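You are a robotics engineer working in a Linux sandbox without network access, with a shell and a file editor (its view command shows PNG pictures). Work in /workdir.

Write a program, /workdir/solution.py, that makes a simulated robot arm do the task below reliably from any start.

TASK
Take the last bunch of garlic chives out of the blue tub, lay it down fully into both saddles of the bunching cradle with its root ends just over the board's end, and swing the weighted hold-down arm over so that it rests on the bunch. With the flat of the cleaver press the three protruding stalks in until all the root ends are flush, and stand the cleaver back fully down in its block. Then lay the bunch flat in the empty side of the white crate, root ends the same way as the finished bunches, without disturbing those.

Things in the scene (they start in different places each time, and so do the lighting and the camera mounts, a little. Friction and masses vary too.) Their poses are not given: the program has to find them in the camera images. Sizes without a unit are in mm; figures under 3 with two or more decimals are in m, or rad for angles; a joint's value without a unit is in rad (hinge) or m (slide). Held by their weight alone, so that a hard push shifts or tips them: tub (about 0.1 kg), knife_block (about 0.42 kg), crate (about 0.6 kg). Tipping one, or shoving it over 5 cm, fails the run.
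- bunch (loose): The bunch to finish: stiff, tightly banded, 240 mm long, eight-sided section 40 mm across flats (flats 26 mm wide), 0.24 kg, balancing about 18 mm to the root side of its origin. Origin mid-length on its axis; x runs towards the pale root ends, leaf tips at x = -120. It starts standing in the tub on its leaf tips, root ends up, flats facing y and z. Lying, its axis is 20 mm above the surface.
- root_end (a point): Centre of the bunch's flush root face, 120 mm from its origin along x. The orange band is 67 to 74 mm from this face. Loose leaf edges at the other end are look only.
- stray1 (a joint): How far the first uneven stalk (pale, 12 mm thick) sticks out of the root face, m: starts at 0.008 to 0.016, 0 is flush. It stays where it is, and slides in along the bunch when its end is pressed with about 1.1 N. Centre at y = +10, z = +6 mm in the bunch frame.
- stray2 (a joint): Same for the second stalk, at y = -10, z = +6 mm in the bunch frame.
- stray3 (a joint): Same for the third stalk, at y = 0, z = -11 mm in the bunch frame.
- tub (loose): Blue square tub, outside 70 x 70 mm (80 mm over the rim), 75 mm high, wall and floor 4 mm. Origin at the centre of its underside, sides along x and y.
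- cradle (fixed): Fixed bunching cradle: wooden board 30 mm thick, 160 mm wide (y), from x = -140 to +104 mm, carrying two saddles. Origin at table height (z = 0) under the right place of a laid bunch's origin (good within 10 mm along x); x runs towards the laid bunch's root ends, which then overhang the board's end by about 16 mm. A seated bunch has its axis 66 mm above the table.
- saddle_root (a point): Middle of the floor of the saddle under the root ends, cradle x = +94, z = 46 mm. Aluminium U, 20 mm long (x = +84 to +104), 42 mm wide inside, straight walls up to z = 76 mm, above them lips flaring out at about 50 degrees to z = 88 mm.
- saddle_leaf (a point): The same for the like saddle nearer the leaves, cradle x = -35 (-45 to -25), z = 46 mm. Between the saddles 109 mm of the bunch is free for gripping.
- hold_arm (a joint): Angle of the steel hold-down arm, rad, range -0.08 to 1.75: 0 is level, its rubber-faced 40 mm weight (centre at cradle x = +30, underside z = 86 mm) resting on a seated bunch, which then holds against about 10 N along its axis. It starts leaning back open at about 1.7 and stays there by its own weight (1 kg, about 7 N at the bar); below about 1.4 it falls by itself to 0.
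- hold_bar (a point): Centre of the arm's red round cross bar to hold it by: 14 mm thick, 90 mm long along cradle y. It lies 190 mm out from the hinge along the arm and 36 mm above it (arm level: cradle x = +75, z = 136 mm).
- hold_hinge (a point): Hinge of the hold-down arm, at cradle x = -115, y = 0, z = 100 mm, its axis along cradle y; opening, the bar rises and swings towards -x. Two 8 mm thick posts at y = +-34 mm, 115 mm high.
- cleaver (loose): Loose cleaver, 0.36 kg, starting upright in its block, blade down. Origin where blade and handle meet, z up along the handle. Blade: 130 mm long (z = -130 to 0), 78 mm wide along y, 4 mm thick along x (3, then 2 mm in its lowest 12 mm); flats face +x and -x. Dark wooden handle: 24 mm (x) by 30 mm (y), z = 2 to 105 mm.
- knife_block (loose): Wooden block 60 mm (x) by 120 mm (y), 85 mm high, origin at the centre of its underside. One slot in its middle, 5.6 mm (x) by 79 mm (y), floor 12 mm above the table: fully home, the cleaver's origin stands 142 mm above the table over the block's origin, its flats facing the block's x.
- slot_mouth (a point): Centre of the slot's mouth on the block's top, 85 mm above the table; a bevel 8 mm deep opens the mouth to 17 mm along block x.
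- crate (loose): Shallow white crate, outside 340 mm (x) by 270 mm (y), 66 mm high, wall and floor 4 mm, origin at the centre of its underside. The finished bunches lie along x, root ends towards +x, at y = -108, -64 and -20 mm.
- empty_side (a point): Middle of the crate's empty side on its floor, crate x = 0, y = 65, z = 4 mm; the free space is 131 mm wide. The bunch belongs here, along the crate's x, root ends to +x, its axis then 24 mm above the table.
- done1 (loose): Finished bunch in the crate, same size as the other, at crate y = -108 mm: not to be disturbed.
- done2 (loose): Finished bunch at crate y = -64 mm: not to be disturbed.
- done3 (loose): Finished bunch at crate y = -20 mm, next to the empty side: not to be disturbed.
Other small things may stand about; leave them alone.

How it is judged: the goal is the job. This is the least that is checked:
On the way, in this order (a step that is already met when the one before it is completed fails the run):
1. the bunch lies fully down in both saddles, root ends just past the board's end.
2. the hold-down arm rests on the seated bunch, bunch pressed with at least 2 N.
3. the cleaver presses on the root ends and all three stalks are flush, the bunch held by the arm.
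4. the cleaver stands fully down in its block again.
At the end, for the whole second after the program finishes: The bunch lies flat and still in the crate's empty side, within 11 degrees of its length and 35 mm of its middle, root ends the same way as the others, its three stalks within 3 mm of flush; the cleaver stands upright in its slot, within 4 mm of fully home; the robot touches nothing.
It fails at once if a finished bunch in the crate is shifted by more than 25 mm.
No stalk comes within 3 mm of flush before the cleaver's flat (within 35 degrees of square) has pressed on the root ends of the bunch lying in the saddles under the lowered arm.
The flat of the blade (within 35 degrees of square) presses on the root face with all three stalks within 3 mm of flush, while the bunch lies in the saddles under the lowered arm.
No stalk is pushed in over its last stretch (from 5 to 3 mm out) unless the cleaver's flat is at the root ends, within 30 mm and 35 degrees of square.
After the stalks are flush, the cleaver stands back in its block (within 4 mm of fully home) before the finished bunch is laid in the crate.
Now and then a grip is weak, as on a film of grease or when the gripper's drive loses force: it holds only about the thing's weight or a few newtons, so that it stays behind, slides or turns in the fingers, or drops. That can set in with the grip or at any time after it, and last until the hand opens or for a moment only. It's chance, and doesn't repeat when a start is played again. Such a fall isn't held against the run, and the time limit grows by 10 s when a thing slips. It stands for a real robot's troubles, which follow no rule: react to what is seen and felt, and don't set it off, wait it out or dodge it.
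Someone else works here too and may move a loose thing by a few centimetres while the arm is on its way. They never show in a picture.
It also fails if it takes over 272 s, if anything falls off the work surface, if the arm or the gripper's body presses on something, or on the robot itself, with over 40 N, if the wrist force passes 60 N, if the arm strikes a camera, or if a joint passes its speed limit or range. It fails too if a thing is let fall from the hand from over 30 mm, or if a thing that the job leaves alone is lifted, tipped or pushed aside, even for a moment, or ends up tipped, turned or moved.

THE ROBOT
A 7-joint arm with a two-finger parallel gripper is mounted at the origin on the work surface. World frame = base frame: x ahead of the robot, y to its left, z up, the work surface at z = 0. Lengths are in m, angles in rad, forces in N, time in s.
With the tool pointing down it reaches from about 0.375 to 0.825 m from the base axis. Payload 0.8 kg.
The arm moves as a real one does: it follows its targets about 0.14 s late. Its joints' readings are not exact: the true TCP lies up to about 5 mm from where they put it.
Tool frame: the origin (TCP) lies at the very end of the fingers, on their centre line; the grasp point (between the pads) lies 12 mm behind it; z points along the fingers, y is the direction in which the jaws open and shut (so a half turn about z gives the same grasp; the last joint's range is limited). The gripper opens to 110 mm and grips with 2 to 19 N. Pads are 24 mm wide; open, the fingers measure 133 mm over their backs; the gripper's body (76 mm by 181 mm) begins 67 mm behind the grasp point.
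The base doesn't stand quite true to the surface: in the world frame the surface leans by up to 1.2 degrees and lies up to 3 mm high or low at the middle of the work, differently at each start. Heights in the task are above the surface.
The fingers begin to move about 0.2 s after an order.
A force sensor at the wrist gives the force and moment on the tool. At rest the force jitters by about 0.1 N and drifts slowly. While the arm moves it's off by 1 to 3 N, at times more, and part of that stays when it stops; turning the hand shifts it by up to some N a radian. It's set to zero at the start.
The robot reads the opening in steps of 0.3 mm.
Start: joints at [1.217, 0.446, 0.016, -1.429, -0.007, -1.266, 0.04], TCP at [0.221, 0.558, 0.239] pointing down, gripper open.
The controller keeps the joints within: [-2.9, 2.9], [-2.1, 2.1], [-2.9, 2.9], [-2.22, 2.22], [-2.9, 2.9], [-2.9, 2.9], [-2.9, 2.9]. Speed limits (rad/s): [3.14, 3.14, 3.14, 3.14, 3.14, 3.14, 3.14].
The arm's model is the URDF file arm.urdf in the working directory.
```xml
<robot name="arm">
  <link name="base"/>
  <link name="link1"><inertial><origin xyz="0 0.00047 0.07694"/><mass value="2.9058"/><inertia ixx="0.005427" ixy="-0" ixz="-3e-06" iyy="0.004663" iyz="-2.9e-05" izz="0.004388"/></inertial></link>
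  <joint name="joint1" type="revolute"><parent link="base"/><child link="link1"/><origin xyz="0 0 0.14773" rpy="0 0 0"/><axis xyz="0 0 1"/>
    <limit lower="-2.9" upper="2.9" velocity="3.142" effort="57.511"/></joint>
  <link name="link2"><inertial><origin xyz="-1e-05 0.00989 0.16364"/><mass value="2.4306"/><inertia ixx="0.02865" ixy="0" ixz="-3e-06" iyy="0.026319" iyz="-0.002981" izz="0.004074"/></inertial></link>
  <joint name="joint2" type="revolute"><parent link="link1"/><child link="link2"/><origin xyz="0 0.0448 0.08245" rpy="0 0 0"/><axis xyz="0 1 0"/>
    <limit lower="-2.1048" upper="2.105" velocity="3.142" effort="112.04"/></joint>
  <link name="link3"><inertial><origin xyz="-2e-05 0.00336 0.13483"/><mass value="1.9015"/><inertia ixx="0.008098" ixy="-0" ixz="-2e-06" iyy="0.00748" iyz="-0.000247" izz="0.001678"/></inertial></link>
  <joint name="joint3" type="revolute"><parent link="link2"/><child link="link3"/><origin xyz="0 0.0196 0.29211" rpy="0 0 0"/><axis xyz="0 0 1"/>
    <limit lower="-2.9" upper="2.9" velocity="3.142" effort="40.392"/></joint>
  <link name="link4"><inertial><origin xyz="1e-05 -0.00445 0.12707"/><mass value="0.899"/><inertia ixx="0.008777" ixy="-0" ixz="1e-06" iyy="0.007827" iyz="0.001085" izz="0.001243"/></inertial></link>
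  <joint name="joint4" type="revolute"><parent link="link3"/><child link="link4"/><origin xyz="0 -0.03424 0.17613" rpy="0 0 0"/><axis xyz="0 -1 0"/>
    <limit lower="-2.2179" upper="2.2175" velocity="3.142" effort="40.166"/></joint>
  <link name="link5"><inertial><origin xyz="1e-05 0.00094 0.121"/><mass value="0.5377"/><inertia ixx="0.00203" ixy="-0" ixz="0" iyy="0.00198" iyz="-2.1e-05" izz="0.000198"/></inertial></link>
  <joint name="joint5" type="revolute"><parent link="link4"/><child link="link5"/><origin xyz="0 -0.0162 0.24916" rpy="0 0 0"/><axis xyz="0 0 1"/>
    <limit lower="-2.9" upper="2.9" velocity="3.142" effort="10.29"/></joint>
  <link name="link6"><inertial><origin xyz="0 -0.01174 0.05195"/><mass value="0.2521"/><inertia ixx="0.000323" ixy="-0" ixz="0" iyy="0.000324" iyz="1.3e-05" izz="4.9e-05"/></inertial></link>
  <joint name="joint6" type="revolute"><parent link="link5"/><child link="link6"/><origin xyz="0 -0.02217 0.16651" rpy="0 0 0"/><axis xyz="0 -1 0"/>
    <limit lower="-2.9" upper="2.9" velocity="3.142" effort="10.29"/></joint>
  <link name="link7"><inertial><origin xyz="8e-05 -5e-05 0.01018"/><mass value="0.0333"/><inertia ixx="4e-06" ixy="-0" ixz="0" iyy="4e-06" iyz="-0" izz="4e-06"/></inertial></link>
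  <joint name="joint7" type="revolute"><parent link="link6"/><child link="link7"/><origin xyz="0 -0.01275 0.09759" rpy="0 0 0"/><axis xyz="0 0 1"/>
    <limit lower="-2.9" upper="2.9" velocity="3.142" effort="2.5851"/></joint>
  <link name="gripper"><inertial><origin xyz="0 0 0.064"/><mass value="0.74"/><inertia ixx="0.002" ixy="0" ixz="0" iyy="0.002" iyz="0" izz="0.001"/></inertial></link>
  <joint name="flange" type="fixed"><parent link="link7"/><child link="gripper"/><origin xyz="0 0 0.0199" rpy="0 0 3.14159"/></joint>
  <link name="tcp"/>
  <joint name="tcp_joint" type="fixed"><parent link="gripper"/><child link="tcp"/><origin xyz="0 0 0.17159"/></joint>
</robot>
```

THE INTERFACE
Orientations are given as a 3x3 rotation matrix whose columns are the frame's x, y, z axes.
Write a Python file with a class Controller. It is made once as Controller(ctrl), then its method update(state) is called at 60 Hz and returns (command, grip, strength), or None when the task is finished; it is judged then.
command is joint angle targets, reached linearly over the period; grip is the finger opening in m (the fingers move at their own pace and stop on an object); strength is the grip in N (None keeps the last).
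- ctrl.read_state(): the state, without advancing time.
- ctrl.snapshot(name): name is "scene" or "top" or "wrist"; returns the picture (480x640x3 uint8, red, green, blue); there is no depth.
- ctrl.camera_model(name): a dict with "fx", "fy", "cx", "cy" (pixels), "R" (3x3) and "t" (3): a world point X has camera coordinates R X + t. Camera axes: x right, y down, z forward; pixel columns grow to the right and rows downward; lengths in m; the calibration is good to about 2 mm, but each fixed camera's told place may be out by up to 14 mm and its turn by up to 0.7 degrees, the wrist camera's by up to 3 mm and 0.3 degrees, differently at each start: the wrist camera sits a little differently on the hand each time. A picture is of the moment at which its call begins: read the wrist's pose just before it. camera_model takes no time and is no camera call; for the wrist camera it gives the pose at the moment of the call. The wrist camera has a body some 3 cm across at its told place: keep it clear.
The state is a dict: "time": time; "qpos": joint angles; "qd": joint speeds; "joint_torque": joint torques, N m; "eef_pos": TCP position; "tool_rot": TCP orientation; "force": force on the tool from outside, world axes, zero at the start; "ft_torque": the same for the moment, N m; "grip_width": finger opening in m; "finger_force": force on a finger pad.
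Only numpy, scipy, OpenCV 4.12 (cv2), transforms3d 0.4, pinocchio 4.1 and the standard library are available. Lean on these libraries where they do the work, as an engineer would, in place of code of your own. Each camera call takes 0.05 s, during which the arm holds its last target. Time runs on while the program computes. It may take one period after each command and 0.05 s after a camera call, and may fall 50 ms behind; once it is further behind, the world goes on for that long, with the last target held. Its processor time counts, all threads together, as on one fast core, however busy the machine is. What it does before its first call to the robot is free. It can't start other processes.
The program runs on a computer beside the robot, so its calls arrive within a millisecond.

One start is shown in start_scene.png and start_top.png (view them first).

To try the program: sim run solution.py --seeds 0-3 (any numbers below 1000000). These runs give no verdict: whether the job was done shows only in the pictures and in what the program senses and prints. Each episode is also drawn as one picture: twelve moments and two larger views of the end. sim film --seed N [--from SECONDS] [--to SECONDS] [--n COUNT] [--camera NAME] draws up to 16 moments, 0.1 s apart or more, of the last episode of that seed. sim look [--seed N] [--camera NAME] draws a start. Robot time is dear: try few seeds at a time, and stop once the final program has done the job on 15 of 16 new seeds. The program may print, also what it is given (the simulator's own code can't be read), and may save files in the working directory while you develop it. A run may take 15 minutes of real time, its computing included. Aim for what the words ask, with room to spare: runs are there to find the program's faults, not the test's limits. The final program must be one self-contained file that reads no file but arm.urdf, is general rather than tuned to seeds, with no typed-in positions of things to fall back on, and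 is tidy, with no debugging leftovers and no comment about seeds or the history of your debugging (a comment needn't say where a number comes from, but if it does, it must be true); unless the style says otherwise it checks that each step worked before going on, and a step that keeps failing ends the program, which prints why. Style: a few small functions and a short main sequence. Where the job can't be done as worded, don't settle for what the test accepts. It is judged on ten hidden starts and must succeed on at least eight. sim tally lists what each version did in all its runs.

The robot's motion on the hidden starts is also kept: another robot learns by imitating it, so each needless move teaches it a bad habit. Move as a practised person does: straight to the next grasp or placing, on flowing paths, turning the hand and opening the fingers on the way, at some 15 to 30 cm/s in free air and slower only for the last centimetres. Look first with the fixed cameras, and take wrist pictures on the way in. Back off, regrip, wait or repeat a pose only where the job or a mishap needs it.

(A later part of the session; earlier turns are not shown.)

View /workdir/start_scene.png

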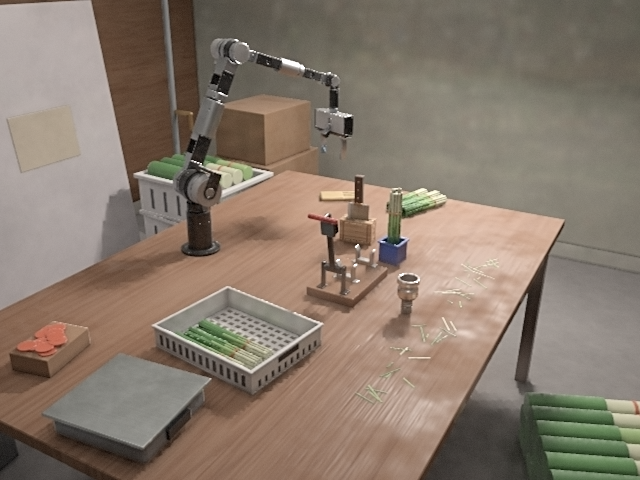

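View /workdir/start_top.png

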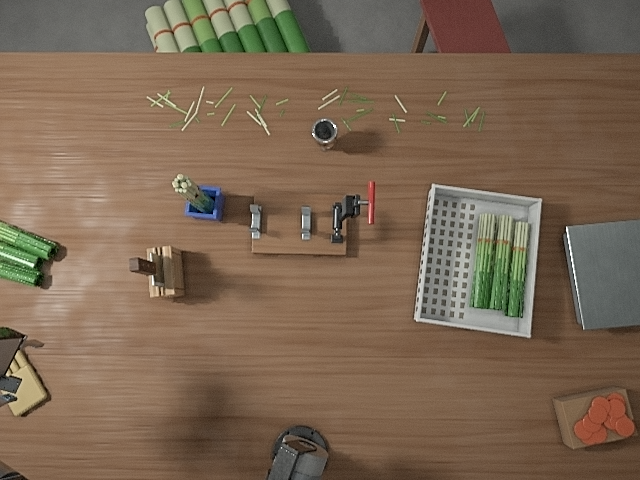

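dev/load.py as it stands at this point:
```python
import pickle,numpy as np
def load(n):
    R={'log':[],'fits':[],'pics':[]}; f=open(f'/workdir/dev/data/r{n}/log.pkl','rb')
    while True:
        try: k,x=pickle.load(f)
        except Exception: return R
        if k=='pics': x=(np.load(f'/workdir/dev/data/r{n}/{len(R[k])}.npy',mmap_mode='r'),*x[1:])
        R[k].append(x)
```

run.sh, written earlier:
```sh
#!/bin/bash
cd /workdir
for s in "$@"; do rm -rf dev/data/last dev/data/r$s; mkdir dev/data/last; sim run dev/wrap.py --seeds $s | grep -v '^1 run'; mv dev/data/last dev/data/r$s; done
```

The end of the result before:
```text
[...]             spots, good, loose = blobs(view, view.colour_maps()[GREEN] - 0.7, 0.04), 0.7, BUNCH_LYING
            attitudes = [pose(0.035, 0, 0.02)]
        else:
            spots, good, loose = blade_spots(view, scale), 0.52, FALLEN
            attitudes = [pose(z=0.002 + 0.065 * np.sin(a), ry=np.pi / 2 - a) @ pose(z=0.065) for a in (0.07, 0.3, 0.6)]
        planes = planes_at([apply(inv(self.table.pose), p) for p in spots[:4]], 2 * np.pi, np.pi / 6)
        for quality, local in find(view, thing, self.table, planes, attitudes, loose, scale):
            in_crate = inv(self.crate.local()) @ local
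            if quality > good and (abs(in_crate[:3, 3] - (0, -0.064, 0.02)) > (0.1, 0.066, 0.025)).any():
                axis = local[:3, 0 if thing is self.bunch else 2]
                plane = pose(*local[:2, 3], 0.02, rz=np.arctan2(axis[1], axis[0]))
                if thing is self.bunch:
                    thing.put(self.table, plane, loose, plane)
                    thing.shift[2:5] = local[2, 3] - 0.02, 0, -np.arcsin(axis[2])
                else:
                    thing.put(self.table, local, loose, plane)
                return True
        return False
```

```bash
cd /workdir && md5sum solution.py && cp solution.py dev/v4.py && time sim run solution.py --seeds 2000-2003 2>&1 | tail -40; sim tally | tail -12
```

```text
2539e210d9b652910049634b0082d243  solution.py
seed 2000: ran (44.06 s, 0.81 s of it while the program computed)
  peaks (forces smoothed over 0.04 s; joint_speed as a share of its limit): {'wrist_N': 12.23, 'joint_speed': 0.56}
  printed:
    lay_in_crate: the bunch is not where it was
    Done.
seed 2001: ran (43.93 s, 0.92 s of it while the program computed)
  peaks (forces smoothed over 0.04 s; joint_speed as a share of its limit): {'wrist_N': 11.81, 'joint_speed': 0.71}
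  printed:
    Done.
seed 2002: ran (45.46 s, 0.89 s of it while the program computed)
  peaks (forces smoothed over 0.04 s; joint_speed as a share of its limit): {'wrist_N': 13.59, 'joint_speed': 0.56}
  printed:
    Done.
seed 2003: ran (44.52 s, 0.83 s of it while the program computed)
  peaks (forces smoothed over 0.04 s; joint_speed as a share of its limit): {'wrist_N': 12.2, 'joint_speed': 0.52}
  printed:
    Done.
seed 2000 drawn, picture: /workdir/pics/film_60_2000.png
seed 2001 drawn, picture: /workdir/pics/film_60_2001.png
seed 2002 drawn, picture: /workdir/pics/film_60_2002.png
seed 2003 drawn, picture: /workdir/pics/film_60_2003.png
4 run
version 1, dev/grab.py: 2 runs, on seeds 0-1; peak wrist force 0 N, highest fall 0 mm, largest shift of a thing to be left alone 0 mm
version 2, dev/grab.py: 20 runs, on seeds 0-19; peak wrist force 0 N, highest fall 0 mm, largest shift of a thing to be left alone 0 mm
version 3, dev/e1.py: 1 runs, on seeds 0; peak wrist force 1 N, highest fall 0 mm, largest shift of a thing to be left alone 0 mm
version 4, dev/e2.py: 1 runs, on seeds 0; peak wrist force 1 N, highest fall 0 mm, largest shift of a thing to be left alone 0 mm
version 5, dev/wrap.py: 1 runs, on seeds 0; peak wrist force 56 N, highest fall 0 mm, largest shift of a thing to be left alone 17 mm
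version 6, dev/wrap.py: 2 runs, on seeds 0; peak wrist force 23 N, highest fall 4 mm, largest shift of a thing to be left alone 0 mm
version 7, dev/wrap.py: 11 runs, on seeds 1-3,5,8; peak wrist force 55 N, highest fall 18 mm, largest shift of a thing to be left alone 17 mm
version 8, dev/wrap.py: 4 runs, on seeds 0,4,6-7; peak wrist force 62 N, highest fall 146 mm, largest shift of a thing to be left alone 51 mm
version 9, dev/wrap.py: 10 runs, on seeds 9-13,1000-1002; peak wrist force 21 N, highest fall 95 mm, largest shift of a thing to be left alone 1 mm
version 10, solution.py: 4 runs, on seeds 1000-1003; peak wrist force 14 N, highest fall 1 mm, largest shift of a thing to be left alone 31 mm
version 11, solution.py as it stands: 4 runs, on seeds 2000-2003; peak wrist force 14 N, highest fall 1 mm, largest shift of a thing to be left alone 1 mm

real	1m10.560s
user	0m0.026s
sys	0m0.015s
```

View /workdir/pics/film_60_2000.png

View /workdir/pics/film_60_2001.png

View /workdir/pics/film_60_2002.png

View /workdir/pics/film_60_2003.png

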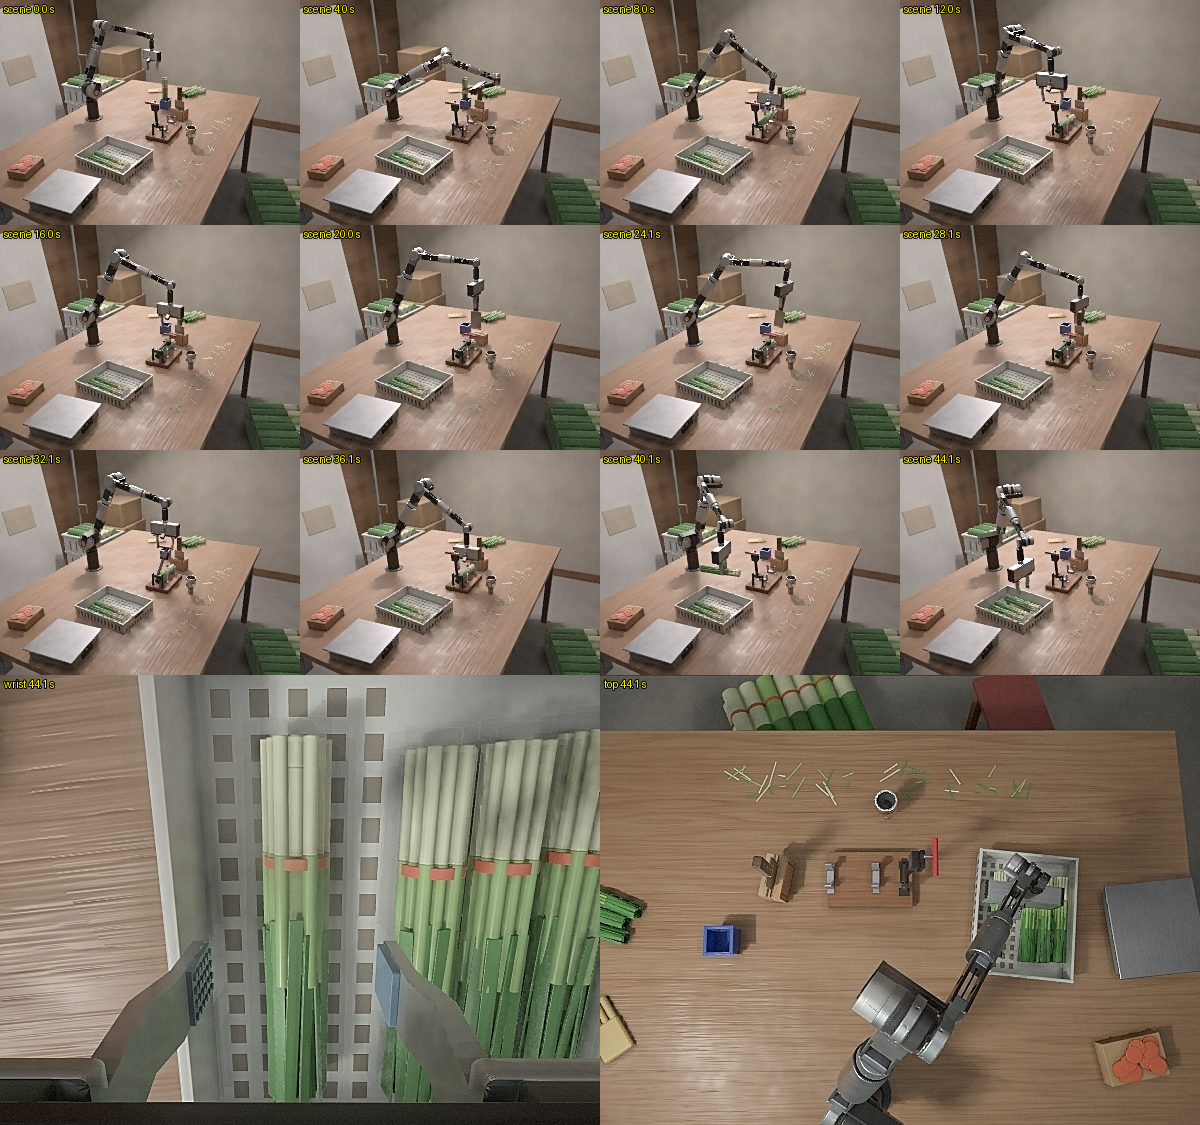

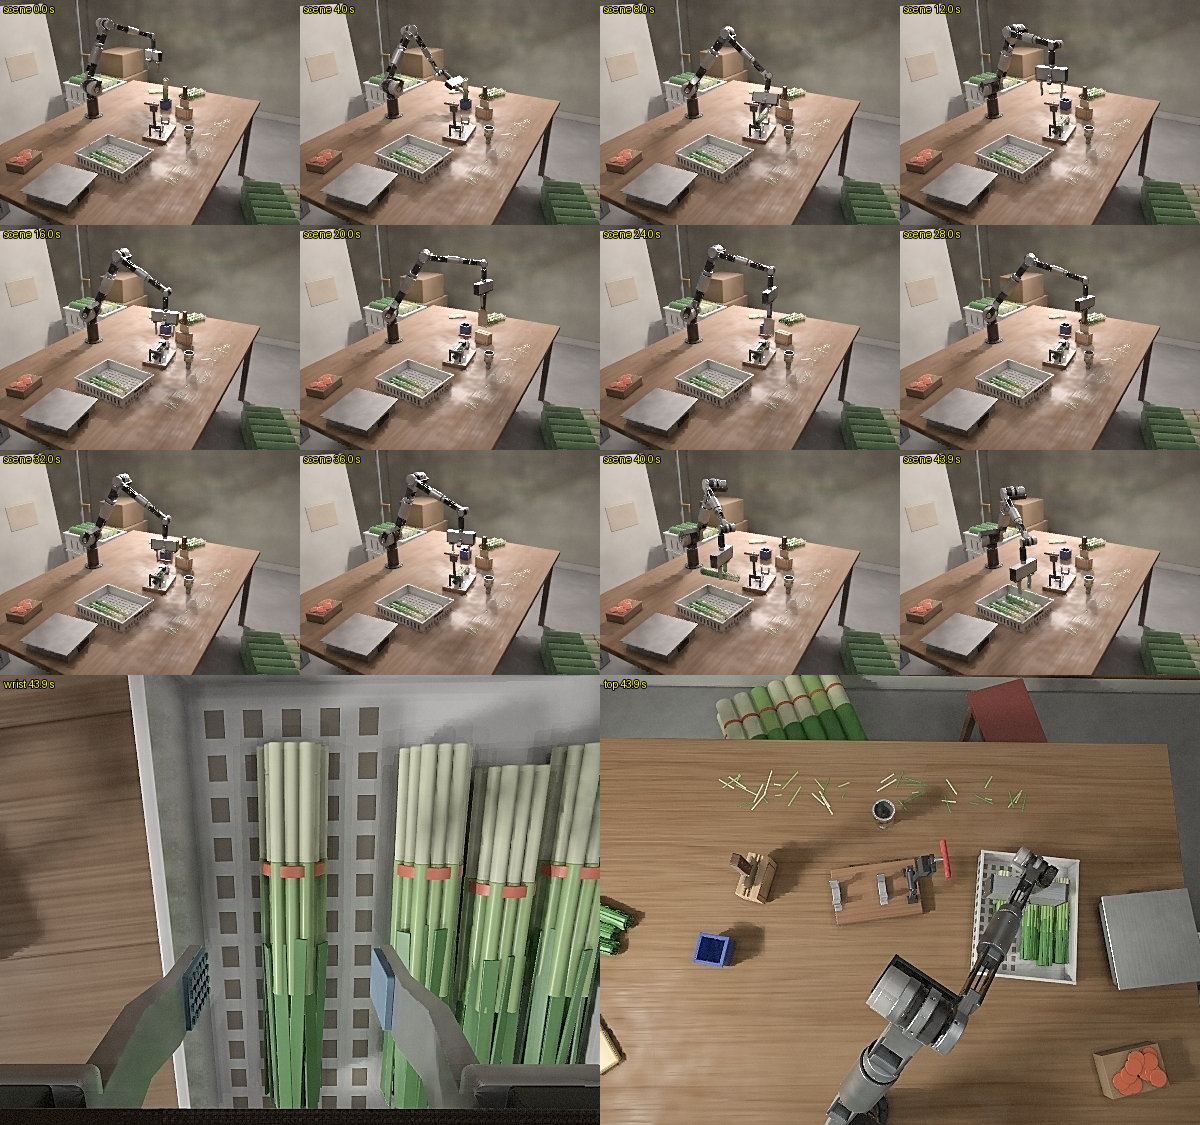

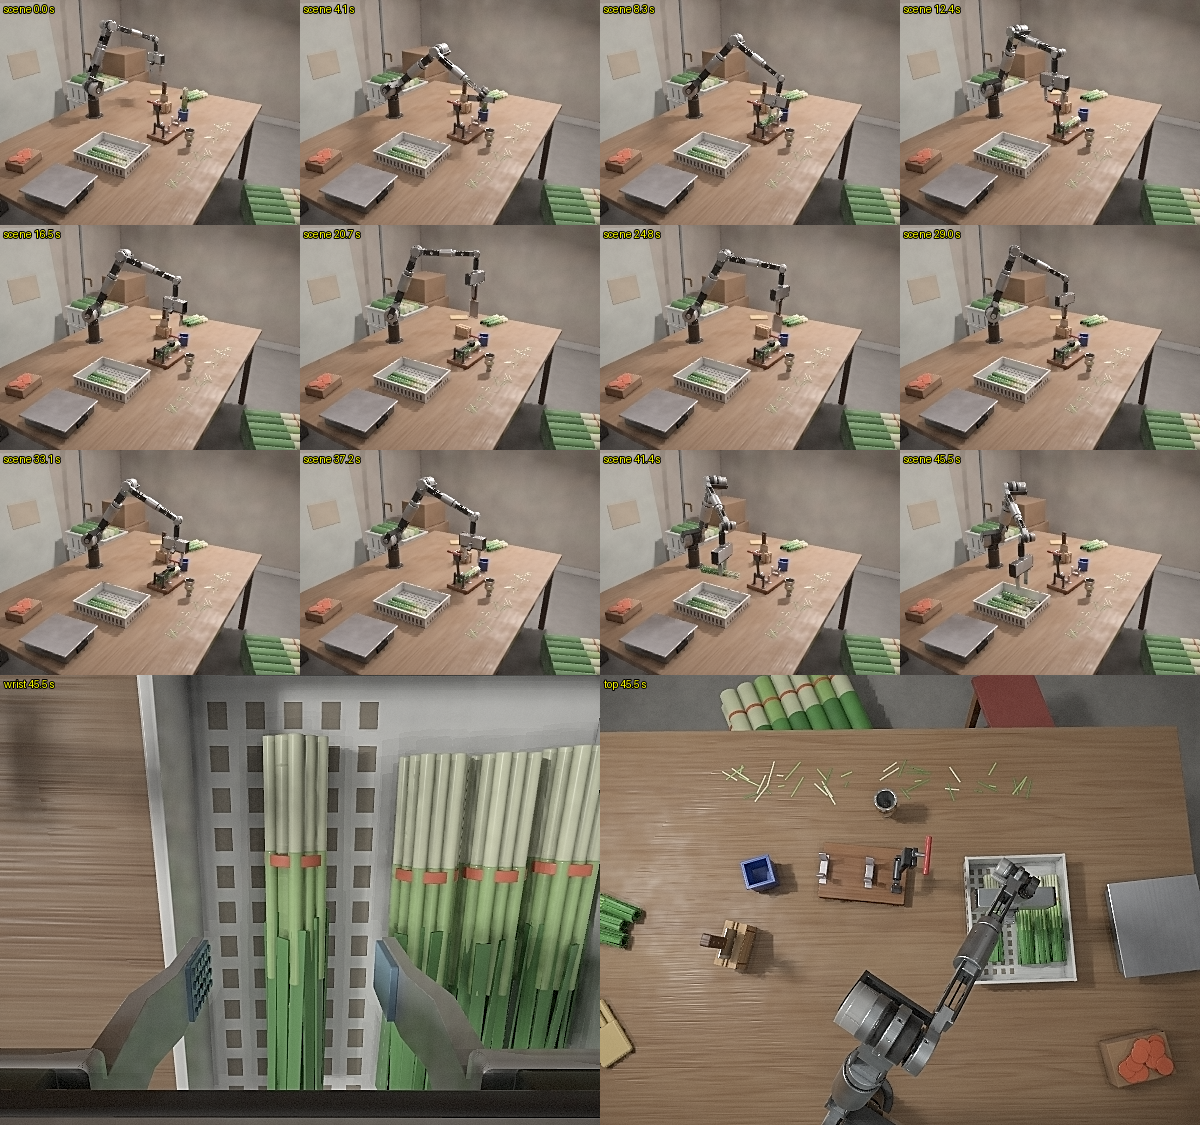

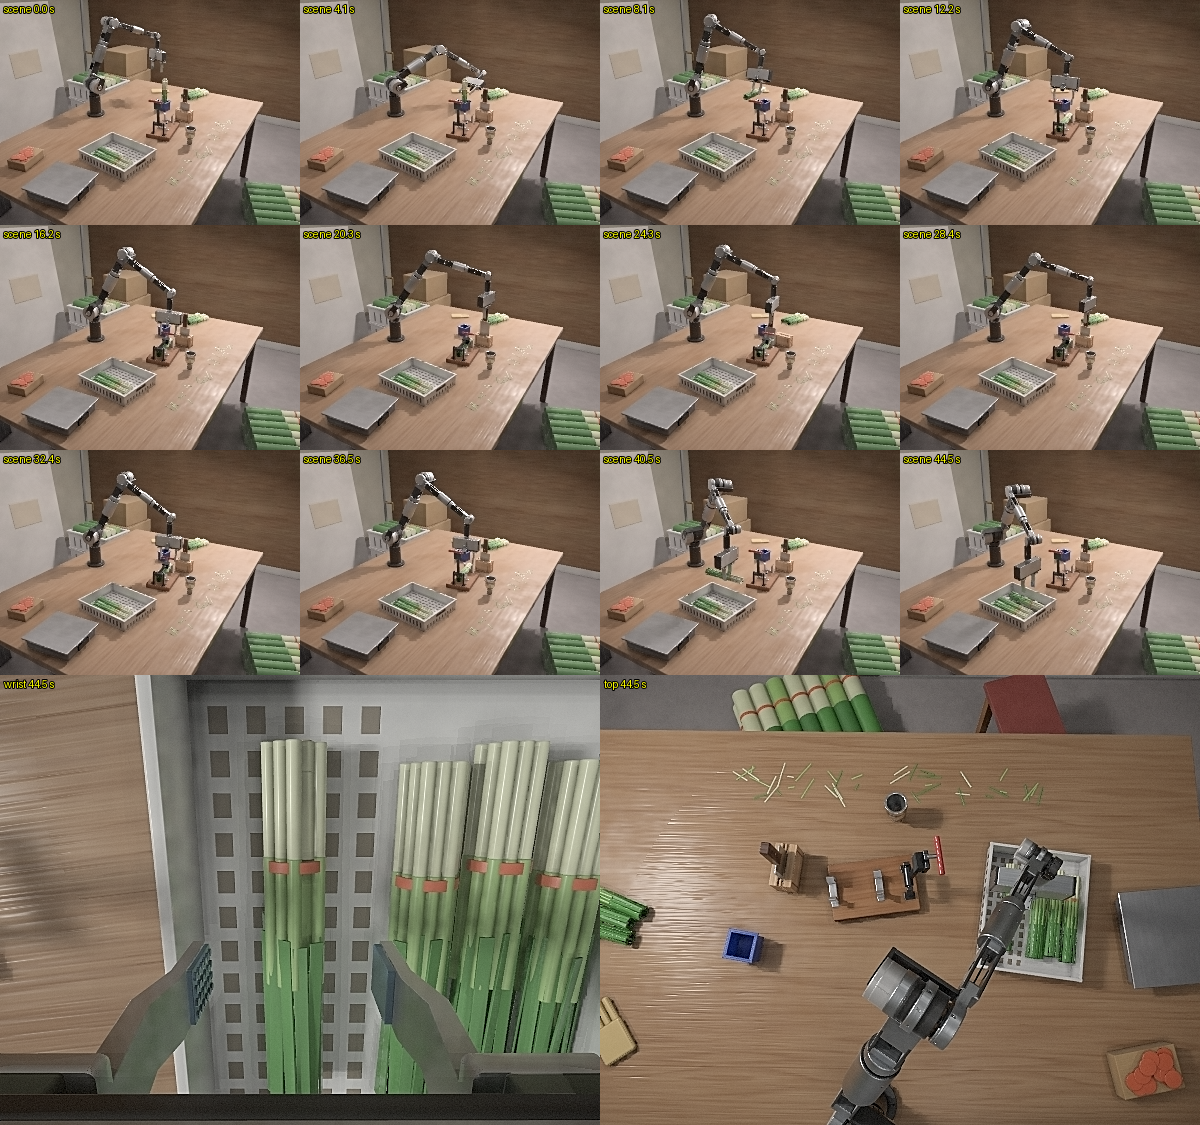

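```bash
cd /workdir && sim film --seed 2000 --from 33.5 --to 38 --n 16 --camera wrist; cat dev/run.sh; sed -n 1,80p dev/an.py
```

```text
picture: /workdir/pics/part_10_2000.png
#!/bin/bash
cd /workdir
for s in "$@"; do rm -rf dev/data/last dev/data/r$s; mkdir dev/data/last; sim run dev/wrap.py --seeds $s | grep -v '^1 run'; mv dev/data/last dev/data/r$s; done
import sys; sys.path[:0]=['/workdir','/workdir/dev']
import pickle,numpy as np,cv2,solution as S
from dr import *; from plot import plot
np.set_printoptions(suppress=True,linewidth=200,precision=2)
from load import load
R=load(sys.argv[1]); mode=sys.argv[2]
a,b=(float(x) for x in sys.argv[3:5]) if len(sys.argv)>4 else (0,999)
SH={'tub':S.TUB,'cradle':S.CRADLE,'knife block':S.BLOCK,'crate':S.CRATE,'bunch':S.BUNCH,'cleaver':S.CLEAVER,'hold-down arm':S.HOLD_ARM}
if mode=='plot':
    L=[l for l in R['log'] if a<=l['st']['time']<=b]; t=np.array([l['st']['time'] for l in L]); g=lambda k:np.array([l['st'][k] for l in L])
    P=g('eef_pos')
    plot([('speed',t[1:],np.linalg.norm(np.diff(P,axis=0),axis=1)/np.diff(t)),('pos',t,P-P[0] if b<900 else P),('force',t,g('force')),('torque',t,g('ft_torque')),('grip mm, finger N',t,np.c_[g('grip_width')*1000,g('finger_force')*5]),('q',t,g('qpos')),('give',t,[l['give']*1000 for l in L]),('dt, cpu',t[1:],np.clip(np.c_[np.diff(t),[l['cpu'] for l in L[:-1]]],0,.2))],'/workdir/m.png',1800,200)
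if mode=='fits':
    for f in R['fits']:
        if a<=f['t']<=b and f['q']>=0: print(f"{f['t']:.1f} p{f['pic']} {f['name'][:8]:8s} q={f['q']:.2f}",show(f['pose']),(f['shift']*[1e3,1e3,1e3,57.3,57.3,57.3]).round(1))
if mode=='pics':
    out=[]; st=int(sys.argv[5]) if len(sys.argv)>5 else 1
    for i,(im,cam,ar,t) in enumerate(R['pics']):
        if a<=t<=b:
            v=S.View(im,cam,*ar); o=im[:,:,::-1].copy(); txt=f'{i} t={t:.1f}'
            for f in R['fits']:
                if f['pic']==i and f['q']>=0:
                    v.blockers=S.Shape(); v.blockers.into,v.blockers.half=f['blockers']; v.image=o[:,:,::-1]; o=draw(v,[(SH[f['name']],f['pose'])],1); txt+=f" {f['name'][:6]} {f['q']:.2f}"
            cv2.putText(o,txt,(5,20),0,.6,(255,255,255),2); out.append(o)
    out=out[::st][:12]
    while len(out)%3: out.append(out[0]*0)
    cv2.imwrite('/workdir/m2.png',np.vstack([np.hstack(out[i:i+3]) for i in range(0,len(out),3)]))
```

View /workdir/pics/part_10_2000.png

```bash
cd /workdir && cat dev/cfg.json; dev/run.sh 2000; python3 dev/an.py 2000 fits 8 40 | grep -E 'bunch|cradle'
```

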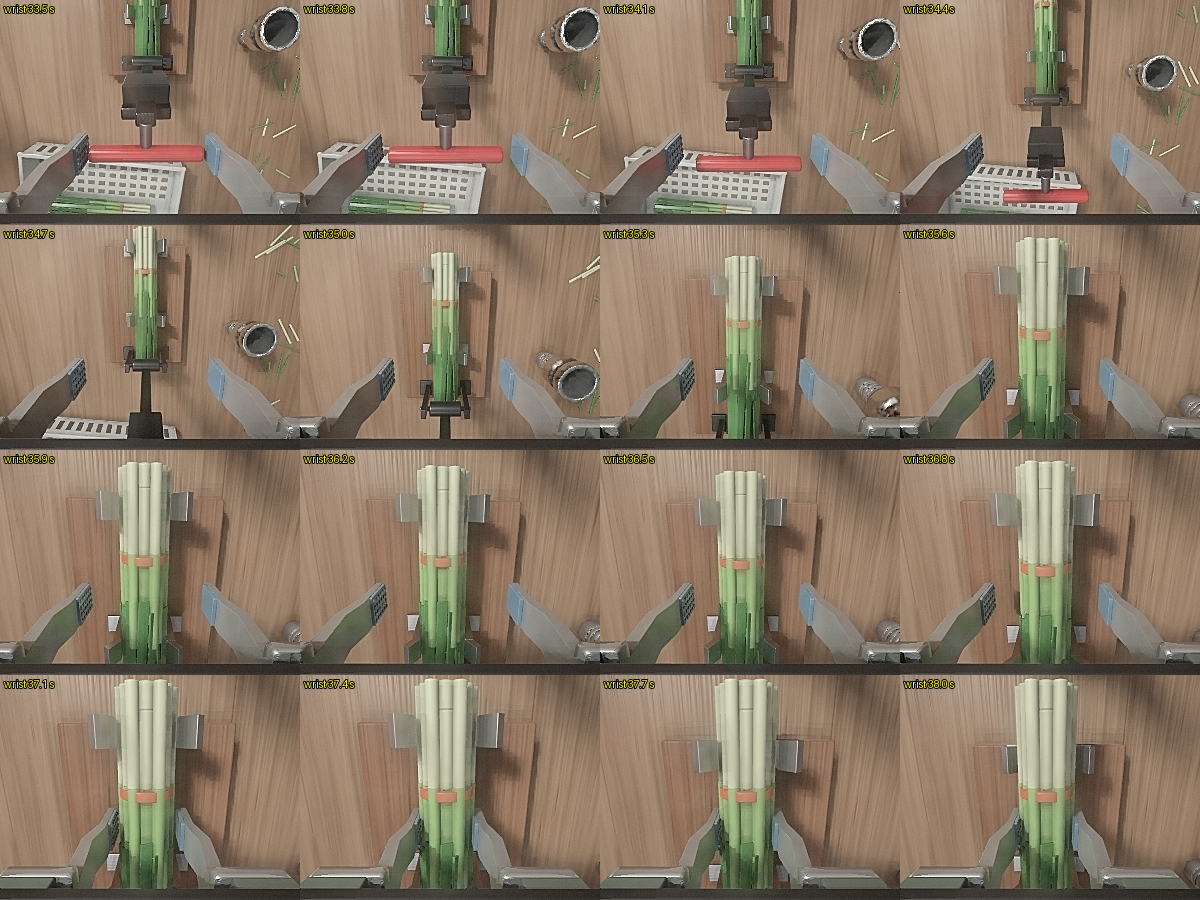

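```text
{}
seed 2000: ran (43.0 s, 0.82 s of it while the program computed)
  peaks (forces smoothed over 0.04 s; joint_speed as a share of its limit): {'wrist_N': 12.89, 'joint_speed': 0.56}
  printed:
    [41.7] Done.
seed 2000 drawn, picture: /workdir/pics/film_61_2000.png
9.7 p18 bunch    q=0.80 [593.1  16.1  64.1   0.1   0.5  90.9] [ 2.5  0.1 -0.   0.   0.1 -0. ]
9.9 p19 cradle   q=0.30 [593.1  13.   -0.8   0.    0.6  90.9] [-5.7 -4.  -0.7 -0.5  0.   0.7]
10.2 p20 cradle   q=0.31 [592.9  13.3  -0.6   0.1   0.4  90.9] [-5.9 -3.6 -0.5 -0.4  0.1  0.6]
10.6 p21 cradle   q=0.42 [592.2  13.5  -0.4   0.4   0.4  90.9] [-6.6 -3.5 -0.3 -0.4  0.4  0.6]
11.0 p22 cradle   q=0.45 [591.8  14.1   0.3   0.5   0.4  91. ] [-7.  -2.9  0.4 -0.4  0.5  0.7]
11.2 p23 cradle   q=0.44 [591.5  14.1  -0.6   0.4   0.3  90.9] [-7.3 -2.9 -0.5 -0.3  0.4  0.6]
11.6 p24 cradle   q=0.45 [591.3  14.7  -2.3   0.4   0.4  90.8] [-7.5 -2.2 -2.2 -0.3  0.4  0.6]
15.1 p25 cradle   q=0.40 [593.   12.8  -2.4   0.3   0.6  90.8] [-5.8 -4.2 -2.3 -0.6  0.3  0.6]
19.2 p33 cradle   q=0.48 [594.1  10.9  -3.3   0.4   0.6  90.8] [-4.6 -6.1 -3.2 -0.6  0.4  0.5]
19.5 p34 cradle   q=0.49 [594.5  10.4  -3.1   0.3   0.8  90.9] [-4.2 -6.5 -3.  -0.8  0.3  0.6]
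19.9 p35 cradle   q=0.50 [594.2  11.   -1.    0.4   1.   90.8] [-4.6 -6.  -0.9 -1.   0.4  0.5]
20.2 p36 cradle   q=0.47 [594.2  11.8  -0.3   0.3   1.   90.7] [-4.6 -5.1 -0.2 -1.   0.3  0.5]
28.1 p44 cradle   q=0.41 [594.4  11.7  -3.1   0.    0.3  90.7] [-4.4 -5.3 -3.  -0.3  0.   0.4]
28.4 p45 cradle   q=0.47 [594.   11.   -4.    0.3   0.4  90.7] [-4.7 -5.9 -3.9 -0.4  0.3  0.4]
28.7 p46 cradle   q=0.47 [594.4  10.9  -2.2   0.3   0.8  90.8] [-4.3 -6.  -2.1 -0.8  0.3  0.5]
29.1 p47 cradle   q=0.49 [594.4  11.4  -1.7   0.3   0.9  90.8] [-4.4 -5.6 -1.6 -0.9  0.3  0.5]
29.4 p48 cradle   q=0.46 [594.1  12.4  -1.2   0.2   0.8  90.8] [-4.7 -4.6 -1.1 -0.8  0.2  0.6]
29.8 p49 cradle   q=0.44 [593.6  12.8  -1.6   0.2   0.7  90.9] [-5.2 -4.2 -1.5 -0.7  0.2  0.6]
33.4 p50 cradle   q=0.46 [591.2  14.4  -1.8   0.4   0.6  90.8] [-7.6 -2.6 -1.7 -0.6  0.4  0.5]
33.7 p51 cradle   q=0.47 [591.2  14.6  -1.8   0.4   0.5  90.7] [-7.6 -2.4 -1.7 -0.5  0.4  0.5]
33.7 p51 bunch    q=0.98 [591.5  20.3  64.2   0.4   0.5  90.7] [ 5.1  0.1 -0.  -0.   0.  -0.1]
34.0 p52 cradle   q=0.46 [591.3  14.5  -2.1   0.4   0.5  90.8] [-7.5 -2.5 -2.  -0.5  0.4  0.5]
34.0 p52 bunch    q=0.99 [591.7  20.9  63.7   0.4   0.5  90.9] [ 5.8 -0.  -0.2 -0.  -0.   0.1]
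34.3 p53 cradle   q=0.47 [591.2  14.7  -1.8   0.5   0.2  90.8] [-7.6 -2.3 -1.7 -0.2  0.5  0.5]
34.4 p53 bunch    q=0.94 [591.3  20.2  63.9   0.5   0.2  91.1] [ 5.3  0.4 -0.3 -0.  -0.   0.3]
34.7 p54 cradle   q=0.42 [592.1  13.8  -0.5   0.6   0.4  90.8] [-6.7 -3.2 -0.4 -0.4  0.6  0.6]
34.8 p54 bunch    q=0.78 [592.5  17.8  65.3   0.6   0.4  91.3] [ 3.5  0.2 -0.2  0.   0.   0.5]
35.1 p55 cradle   q=0.43 [593.   13.6  -1.    0.1   0.5  90.8] [-5.8 -3.4 -0.9 -0.5  0.1  0.5]
35.2 p55 bunch    q=0.73 [592.9   8.7  65.2   0.1   0.6  91.1] [-5.5  0.3  0.1  0.   0.   0.3]
35.4 p56 cradle   q=0.37 [593.   13.8  -0.2   0.2   0.4  90.7] [-5.8 -3.2 -0.1 -0.3  0.2  0.4]
35.5 p56 bunch    q=0.75 [592.7  17.2  65.7   0.2   0.4  91.1] [ 3.   0.6 -0.1  0.   0.   0.4]
36.6 p57 bunch    q=0.73 [591.8  37.   67.1   0.3   0.6  91. ] [ 9.5 -0.1  0.1  0.  -0.   0. ]
38.9 p58 bunch    q=0.71 [ 434.3 -256.4  208.8   -0.4    0.3   17.2] [ 9.2 -0.1  0.1 -0.  -0.   0. ]
39.1 p59 bunch    q=0.70 [ 465.3 -316.5  185.2   -0.4    0.3    5.7] [ 9.4 -0.2  0.1  0.  -0.   0. ]
39.5 p60 bunch    q=0.71 [ 486.5 -354.9  109.6   -0.5    0.3   -5.1] [ 8.6 -0.2  0.1 -0.  -0.   0. ]
```

```bash
cd /workdir && cat > dev/t27.py <<'EOF'
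import sys; sys.path[:0]=['/workdir','/workdir/dev']
import numpy as np,cv2,solution as S
from load import load
R=load(sys.argv[1]); out=[]
for i in map(int,sys.argv[2:]):
    im,cam,ar,t=R['pics'][i]; v=S.View(im,cam,*ar); m=v.colour_maps()
    o=np.dstack([m[S.PALE]>0.9,m[S.GREEN]>0.9,m[S.BAND]>0.9]).astype(np.uint8)*255
    out.append(np.vstack([im[:,:,::-1],o]))
    _,red,yel=cv2.split(v.colour)
    col=np.argmax((m[S.GREEN]>0.9).sum(0))
    print(i,[(r,round(float(red[r,col]),2),round(float(yel[r,col]),2)) for r in range(20,460,12)])
cv2.imwrite('/workdir/m2.png',np.hstack(out))
EOF
python3 dev/t27.py 2000 55 56 57
```

View /workdir/m2.png

```text
55 [(20, 0.35, 0.31), (32, 0.35, 0.31), (44, 0.36, 0.33), (56, 0.37, 0.34), (68, 0.11, 0.22), (80, -0.02, 0.18), (92, -0.02, 0.18), (104, -0.03, 0.18), (116, -0.03, 0.18), (128, -0.03, 0.18), (140, -0.03, 0.19), (152, -0.03, 0.19), (164, -0.02, 0.19), (176, -0.01, 0.2), (188, -0.25, 0.35), (200, -0.26, 0.36), (212, -0.27, 0.37), (224, -0.27, 0.38), (236, -0.28, 0.38), (248, -0.3, 0.38), (260, -0.31, 0.38), (272, -0.32, 0.36), (284, -0.32, 0.37), (296, -0.32, 0.37), (308, -0.32, 0.35), (320, -0.63, 0.4), (332, -0.8, 0.51), (344, -1.14, 0.77), (356, -1.03, 0.68), (368, -1.0, 0.63), (380, -0.96, 0.61), (392, -0.89, 0.5), (404, -0.82, 0.44), (416, -0.67, 0.37), (428, -0.5, 0.34), (440, -0.1, 0.17), (452, -0.03, 0.01)]
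56 [(20, 0.37, 0.34), (32, 0.37, 0.34), (44, 0.35, 0.34), (56, -0.02, 0.18), (68, -0.02, 0.18), (80, -0.02, 0.18), (92, -0.02, 0.19), (104, -0.02, 0.19), (116, -0.02, 0.19), (128, -0.02, 0.19), (140, -0.02, 0.19), (152, -0.02, 0.19), (164, -0.02, 0.2), (176, -0.01, 0.2), (188, -0.02, 0.2), (200, -0.02, 0.2), (212, -0.02, 0.2), (224, -0.21, 0.32), (236, -0.28, 0.38), (248, -0.31, 0.38), (260, -0.32, 0.38), (272, -0.32, 0.38), (284, -0.32, 0.38), (296, -0.33, 0.38), (308, -0.33, 0.39), (320, -0.35, 0.37), (332, -0.35, 0.37), (344, -0.34, 0.37), (356, -0.34, 0.38), (368, -0.34, 0.38), (380, -0.34, 0.36), (392, -0.36, 0.36), (404, -0.48, 0.36), (416, -0.71, 0.38), (428, -0.76, 0.4), (440, -0.76, 0.4), (452, -0.76, 0.4)]
57 [(20, -0.03, 0.18), (32, -0.03, 0.18), (44, -0.03, 0.18), (56, -0.03, 0.19), (68, -0.03, 0.19), (80, -0.03, 0.19), (92, -0.03, 0.19), (104, -0.03, 0.18), (116, -0.03, 0.18), (128, -0.03, 0.19), (140, -0.03, 0.19), (152, -0.04, 0.19), (164, -0.04, 0.19), (176, -0.03, 0.19), (188, -0.03, 0.19), (200, -0.02, 0.2), (212, -0.02, 0.2), (224, -0.28, 0.37), (236, -0.27, 0.38), (248, -0.28, 0.38), (260, -0.3, 0.39), (272, -0.32, 0.4), (284, -0.33, 0.39), (296, -0.34, 0.38), (308, -0.35, 0.37), (320, -0.35, 0.37), (332, -0.36, 0.37), (344, -0.36, 0.36), (356, -0.36, 0.37), (368, -0.36, 0.37), (380, -0.36, 0.38), (392, -0.36, 0.38), (404, -0.36, 0.38), (416, -0.36, 0.39), (428, -0.34, 0.4), (440, -0.35, 0.39), (452, -0.34, 0.37)]
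```

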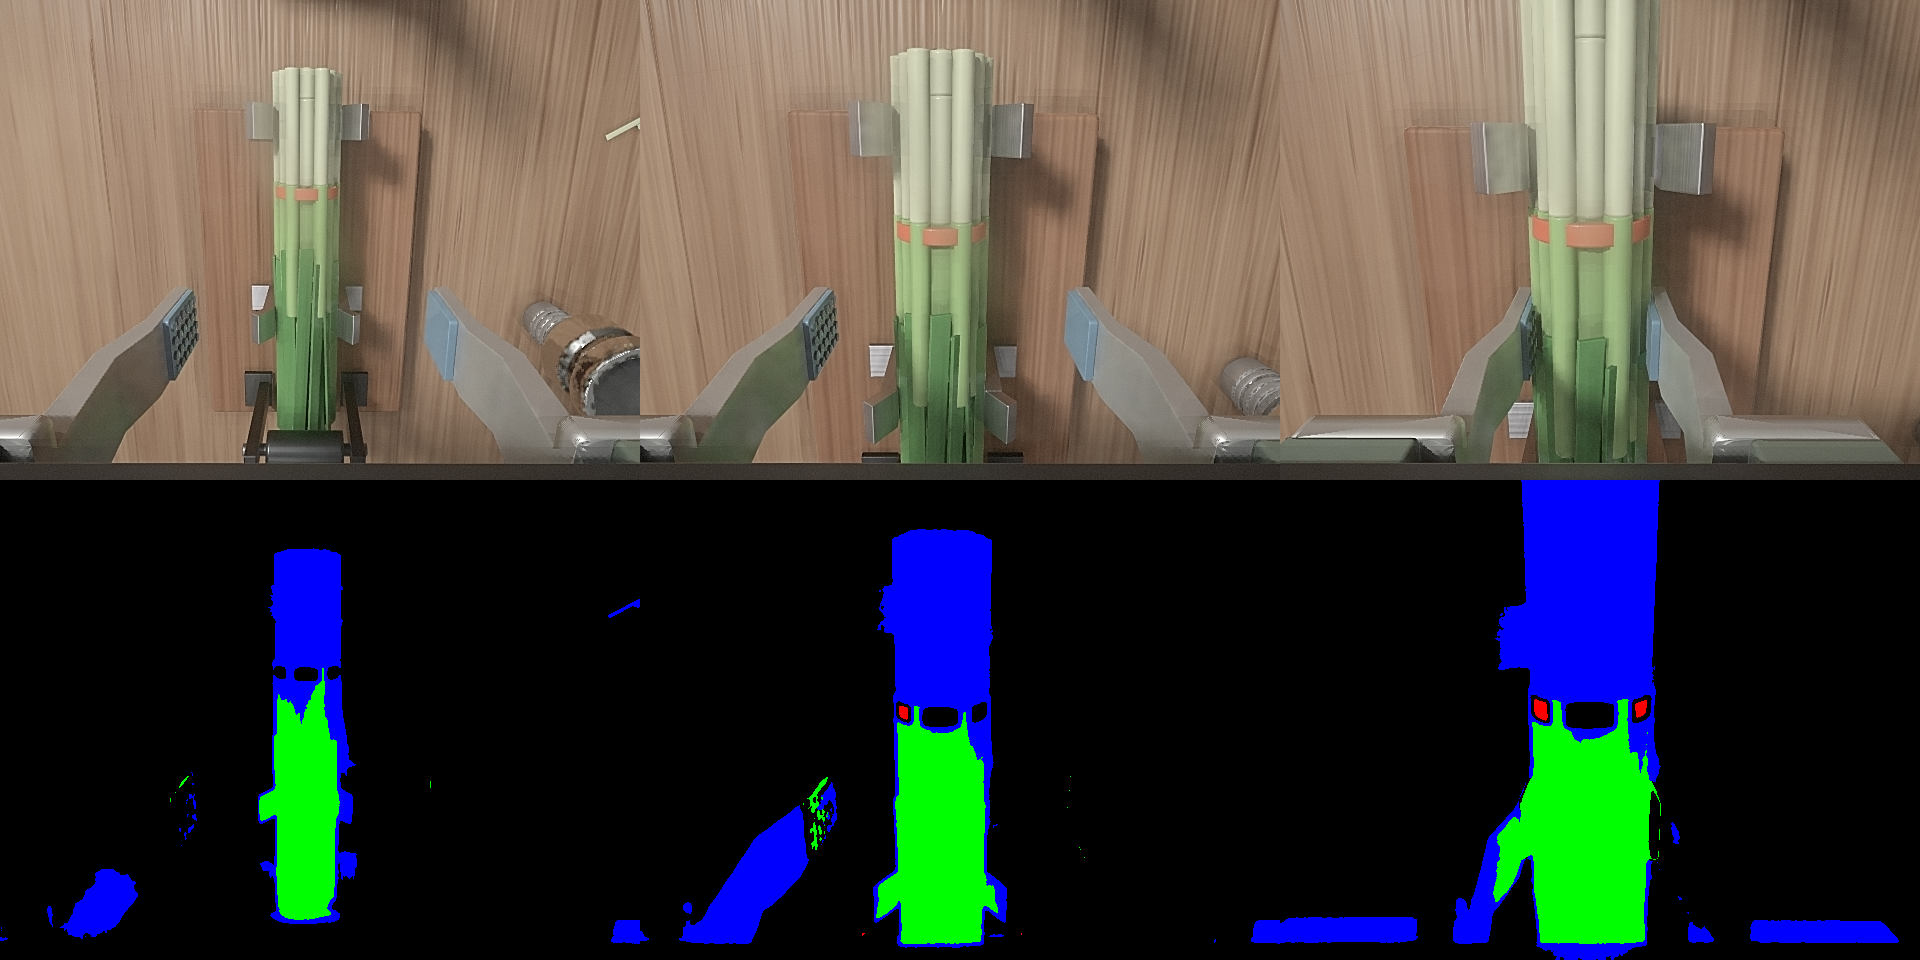

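```bash
cd /workdir && ls dev/data; cat dev/load.py; cat dev/wrap.py | sed -n 1,120p; sed -n 300,345p solution.py; sed -n 928,960p solution.py
```

```text
e1.pkl
e2.pkl
exp.pkl
r0
r0.pkl
r1
r10
r1000
r1001
r1002
r11
r12
r13
r2
r2000
r3
r4
r5
r6
r7
r8
r9
s0.pkl
s1.pkl
s10.pkl
s11.pkl
s12.pkl
s13.pkl
s14.pkl
s15.pkl
s16.pkl
s17.pkl
s18.pkl
s19.pkl
s2.pkl
s3.pkl
s4.pkl
s5.pkl
s6.pkl
s7.pkl
s8.pkl
s9.pkl
import pickle,numpy as np
def load(n):
    R={'log':[],'fits':[],'pics':[]}; f=open(f'/workdir/dev/data/r{n}/log.pkl','rb')
    while True:
        try: k,x=pickle.load(f)
        except Exception: return R
        if k=='pics': x=(np.load(f'/workdir/dev/data/r{n}/{len(R[k])}.npy',mmap_mode='r'),*x[1:])
        R[k].append(x)
# development wrapper: runs solution.py and records what it senses
import sys, os, pickle, time, zlib, traceback, json
sys.path[:0]=['/workdir','/workdir/dev']
import numpy as np, cv2
import solution as S
from dr import draw, show
np.set_printoptions(suppress=True,linewidth=200,precision=2)
CFG=json.load(open('/workdir/dev/cfg.json')) if os.path.exists('/workdir/dev/cfg.json') else {}
F=open('/workdir/dev/data/last/log.pkl','wb')
class L:
    def __init__(s,k): s.k=k; s.n=0
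    def append(s,x): pickle.dump((s.k,x),F); F.flush(); s.n+=1
    def __len__(s): return s.n
REC={k:L(k) for k in ('log','fits','pics')}
NOW=[0];HOLD=[0]
_track=S.track
def track(view,thing,things,*a):
    before=thing.pose; t=NOW[0]; q0=thing.quality; thing.quality=-1
    yield from _track(view,thing,things,*a)
    REC['fits'].append(dict(t=t,name=thing.name,pic=view.idx,q=thing.quality,before=before,pose=thing.pose,local=thing.local(),shift=thing.shift.copy(),blockers=(view.blockers.into,view.blockers.half),base=getattr(thing.base,'name','')))
    if thing.quality==-1: thing.quality=q0
S.track=track
_init=S.View.__init__
def init(self,image,camera,*a):
    _init(self,image,camera,*a); self.idx=len(REC['pics']); np.save(f'/workdir/dev/data/last/{self.idx}.npy',image); REC['pics'].append((None,camera,a,NOW[0]))
S.View.__init__=init
_print=print
S.print=lambda *a:_print(f'[{NOW[0]:.1f}]',*a)
class Controller(S.Controller):
    n=0; was=None; on=False; spoof=False
    def update(self,st):
        if self.spoof: st=dict(st,finger_force=19.)
        NOW[0]=st['time']; t=time.process_time()
        try: r=super().update(st)
        except Exception: traceback.print_exc(file=sys.stdout); r=None
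        R=self.robot
        REC['log'].append(dict(st=st,q=R.q,target=R.target,give=R.give,zero=R.zero,cpu=time.process_time()-t,held=R.held and R.held.name,opening=R.opening))
        if r is None or st['time']>CFG.get('stop',250):
            return None
        if R.held and not self.was: self.n+=1; self.t0=st['time']; self.w0=st['grip_width']
        self.was=R.held; self.spoof=False
        for k,delay,dur,s,spoof in CFG.get('faults',()):
            if k==self.n and R.held and delay<st['time']-self.t0<delay+dur:
                if not self.on: S.print('FAULT',k,s); self.on=True
                r=(r[0],r[1] if s>0 else self.w0+.002,max(2,s)); self.spoof=spoof
        if not R.held: self.on=False
        for m in CFG.get('moves',()):
            th=getattr(self,m[0])
            if len(m)==6 and st['time']>m[1] and np.linalg.norm(th.pose[:2,3]-st['eef_pos'][:2])<m[2]:
                th.shift=th.shift+np.array([m[3],m[4],0,0,0,m[5]]); m.append(0); S.print('MOVED',m[0])
        return r
def search(view, thing, shape, scale):
    """Best edge score, and its shift, on a grid over the thing's play in its plane."""
    maps, plane, best = view.edge_maps(scale), thing.base.pose @ thing.plane, (0, thing.shift)
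    edges = view.edges(shape, thing.pose)
    points, along, weight = (a[::len(a) * scale // 400 + 1] for a in edges)
    if len(points) < 20:
        return best
    step = 1.5 * scale * np.median(apply(view.into @ thing.pose, points)[:, 2]) / view.focal[0]
    lever = np.percentile(norm(apply(thing.model, points)[:, :2], axis=1), 80)
    xs, ys, turns = (np.arange(-int(r / s + 0.5), int(r / s + 0.5) + 1) * s
                     for r, s in zip(thing.play[1, [0, 1, 5]], (step, step, step / lever)))
    grid = np.stack(np.meshgrid(xs, ys), -1).reshape(-1, 2)
    moves = np.float32(grid @ (view.into @ plane)[:3, :2].T)
    for turn in turns:
        shift = thing.shift + (0, 0, 0, 0, 0, turn)
        T = thing.base.pose @ thing.local(shift)
        normals = view.normals(T, points, along)[0]
        q = np.float32(apply(view.into @ T, points)).T[:, None] + moves.T[:, :, None]
        col, row = (np.clip((q[i] / q[2] * float(view.focal[i]) + float(view.centre[i] + 0.5)) / scale,
                            0, maps.shape[2 - i] - 1).astype(int) for i in (0, 1))
        direction = np.round(np.arctan2(normals[:, 1], normals[:, 0]) * 8 / np.pi).astype(int) % 8
        scores = maps[direction, row, col] @ weight / (weight.sum() + 1e-9)
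        if scores.max() > best[0]:
            best = scores.max(), shift + np.r_[grid[scores.argmax()], 0, 0, 0, 0]
    return best


def refine(view, thing, shape, shift):
    """Gauss-Newton fit of the thing's edges to the picture: its quality (0 to 1) and the shift."""
    plane, expected = thing.base.pose @ thing.plane, shift * (1, 1, 0, 0, 0, 1)
    prior = np.diag(thing.play[0] ** -2.0)
    for turn, reach in enumerate((5, 4, 3, 2, 1.5, 1.5)):
        T = thing.base.pose @ thing.local(shift)
        if turn % 3 == 0:
            points, along, weight = view.edges(shape, T)
        if len(points) < 20:
            return 0, shift
        normals = view.normals(T, points, along)[0]
        pixels, offsets = view.project(apply(T, points)), np.linspace(-2 * reach, 2 * reach, 25)
        c = view.contrast(pixels, normals, offsets)
        before, peak, after = c[:, :-2], c[:, 1:-1], c[:, 2:]
        score = peak / (peak + 0.25) * np.exp(-0.5 * (offsets[1:-1] / reach) ** 2) * (peak >= before) * (peak > after)
        where = offsets[1:-1] + (before - after) / np.minimum(before - 2 * peak + after, -1e-9) * reach / 12
        error, score = where[np.arange(len(c)), score.argmax(1)], score.max(1)
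        slope = np.c_[normals * view.focal, -(normals * (pixels - view.centre)).sum(1)]
        slope = slope / apply(view.into @ T, points)[:, 2:] @ (view.into @ plane)[:3, :3]
        r, bunch = self.robot, self.bunch
        made_up = lambda: np.r_[bunch.shift[:5], np.clip(bunch.shift[5], *tilts)]
        at = lambda z: base.pose @ pose(z=z) @ place @ inv(bunch.local(made_up()))
        droop = lambda: 0.13 * abs(np.sin(bunch.shift[5] - made_up()[5]))
        r.watch(bunch, base)
        yield from r.fly(lambda: at(height + 0.015 + droop()), leave, arrive)
        yield from r.home_in(lambda: at(height + droop()), 0.05)
        r.watch()
        if not base.seen:
            raise Mishap(f"the {base.name} was not seen")
        bunch.shift = made_up()

    def touch_down(self, base, place):
        """Lower the bunch until it is felt to lie at its place; brushing past things higher up is allowed."""
        r, (_, y, z) = self.robot, base.pose[:3, :3].T
        at = lambda height: self.hand_for(base, pose(z=height) @ place)
        height = lambda: (self.held_in(base) - place)[2, 3]
        down = lambda: r.pushed(z) > (4 if height() < 8 * MM else 14)
        r.tare()
        if not (yield from r.go(at(9 * MM), speed=0.06, until=down, soft=lambda: [y])):
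            yield from r.go(at(-12 * MM), speed=TOUCH, until=down, soft=lambda: [y], linger=0.4)
        if height() > 11 * MM:
            raise Mishap("the bunch does not go all the way down")

    def let_lie(self, base, floor):
        """Let go of the bunch on a flat floor, and rise."""
        lying = level(self.held_in(base))
        yield from self.robot.release(0.07)
        self.bunch.put(base, lying @ pose(z=floor + 20 * MM), BUNCH_LYING, lying)
        yield from self.robot.move(0.1 * UP, speed=0.2)

    def set_bunch_aside(self):
        """Lay the held bunch on the table between the cradle and the robot, to take it afresh."""
```

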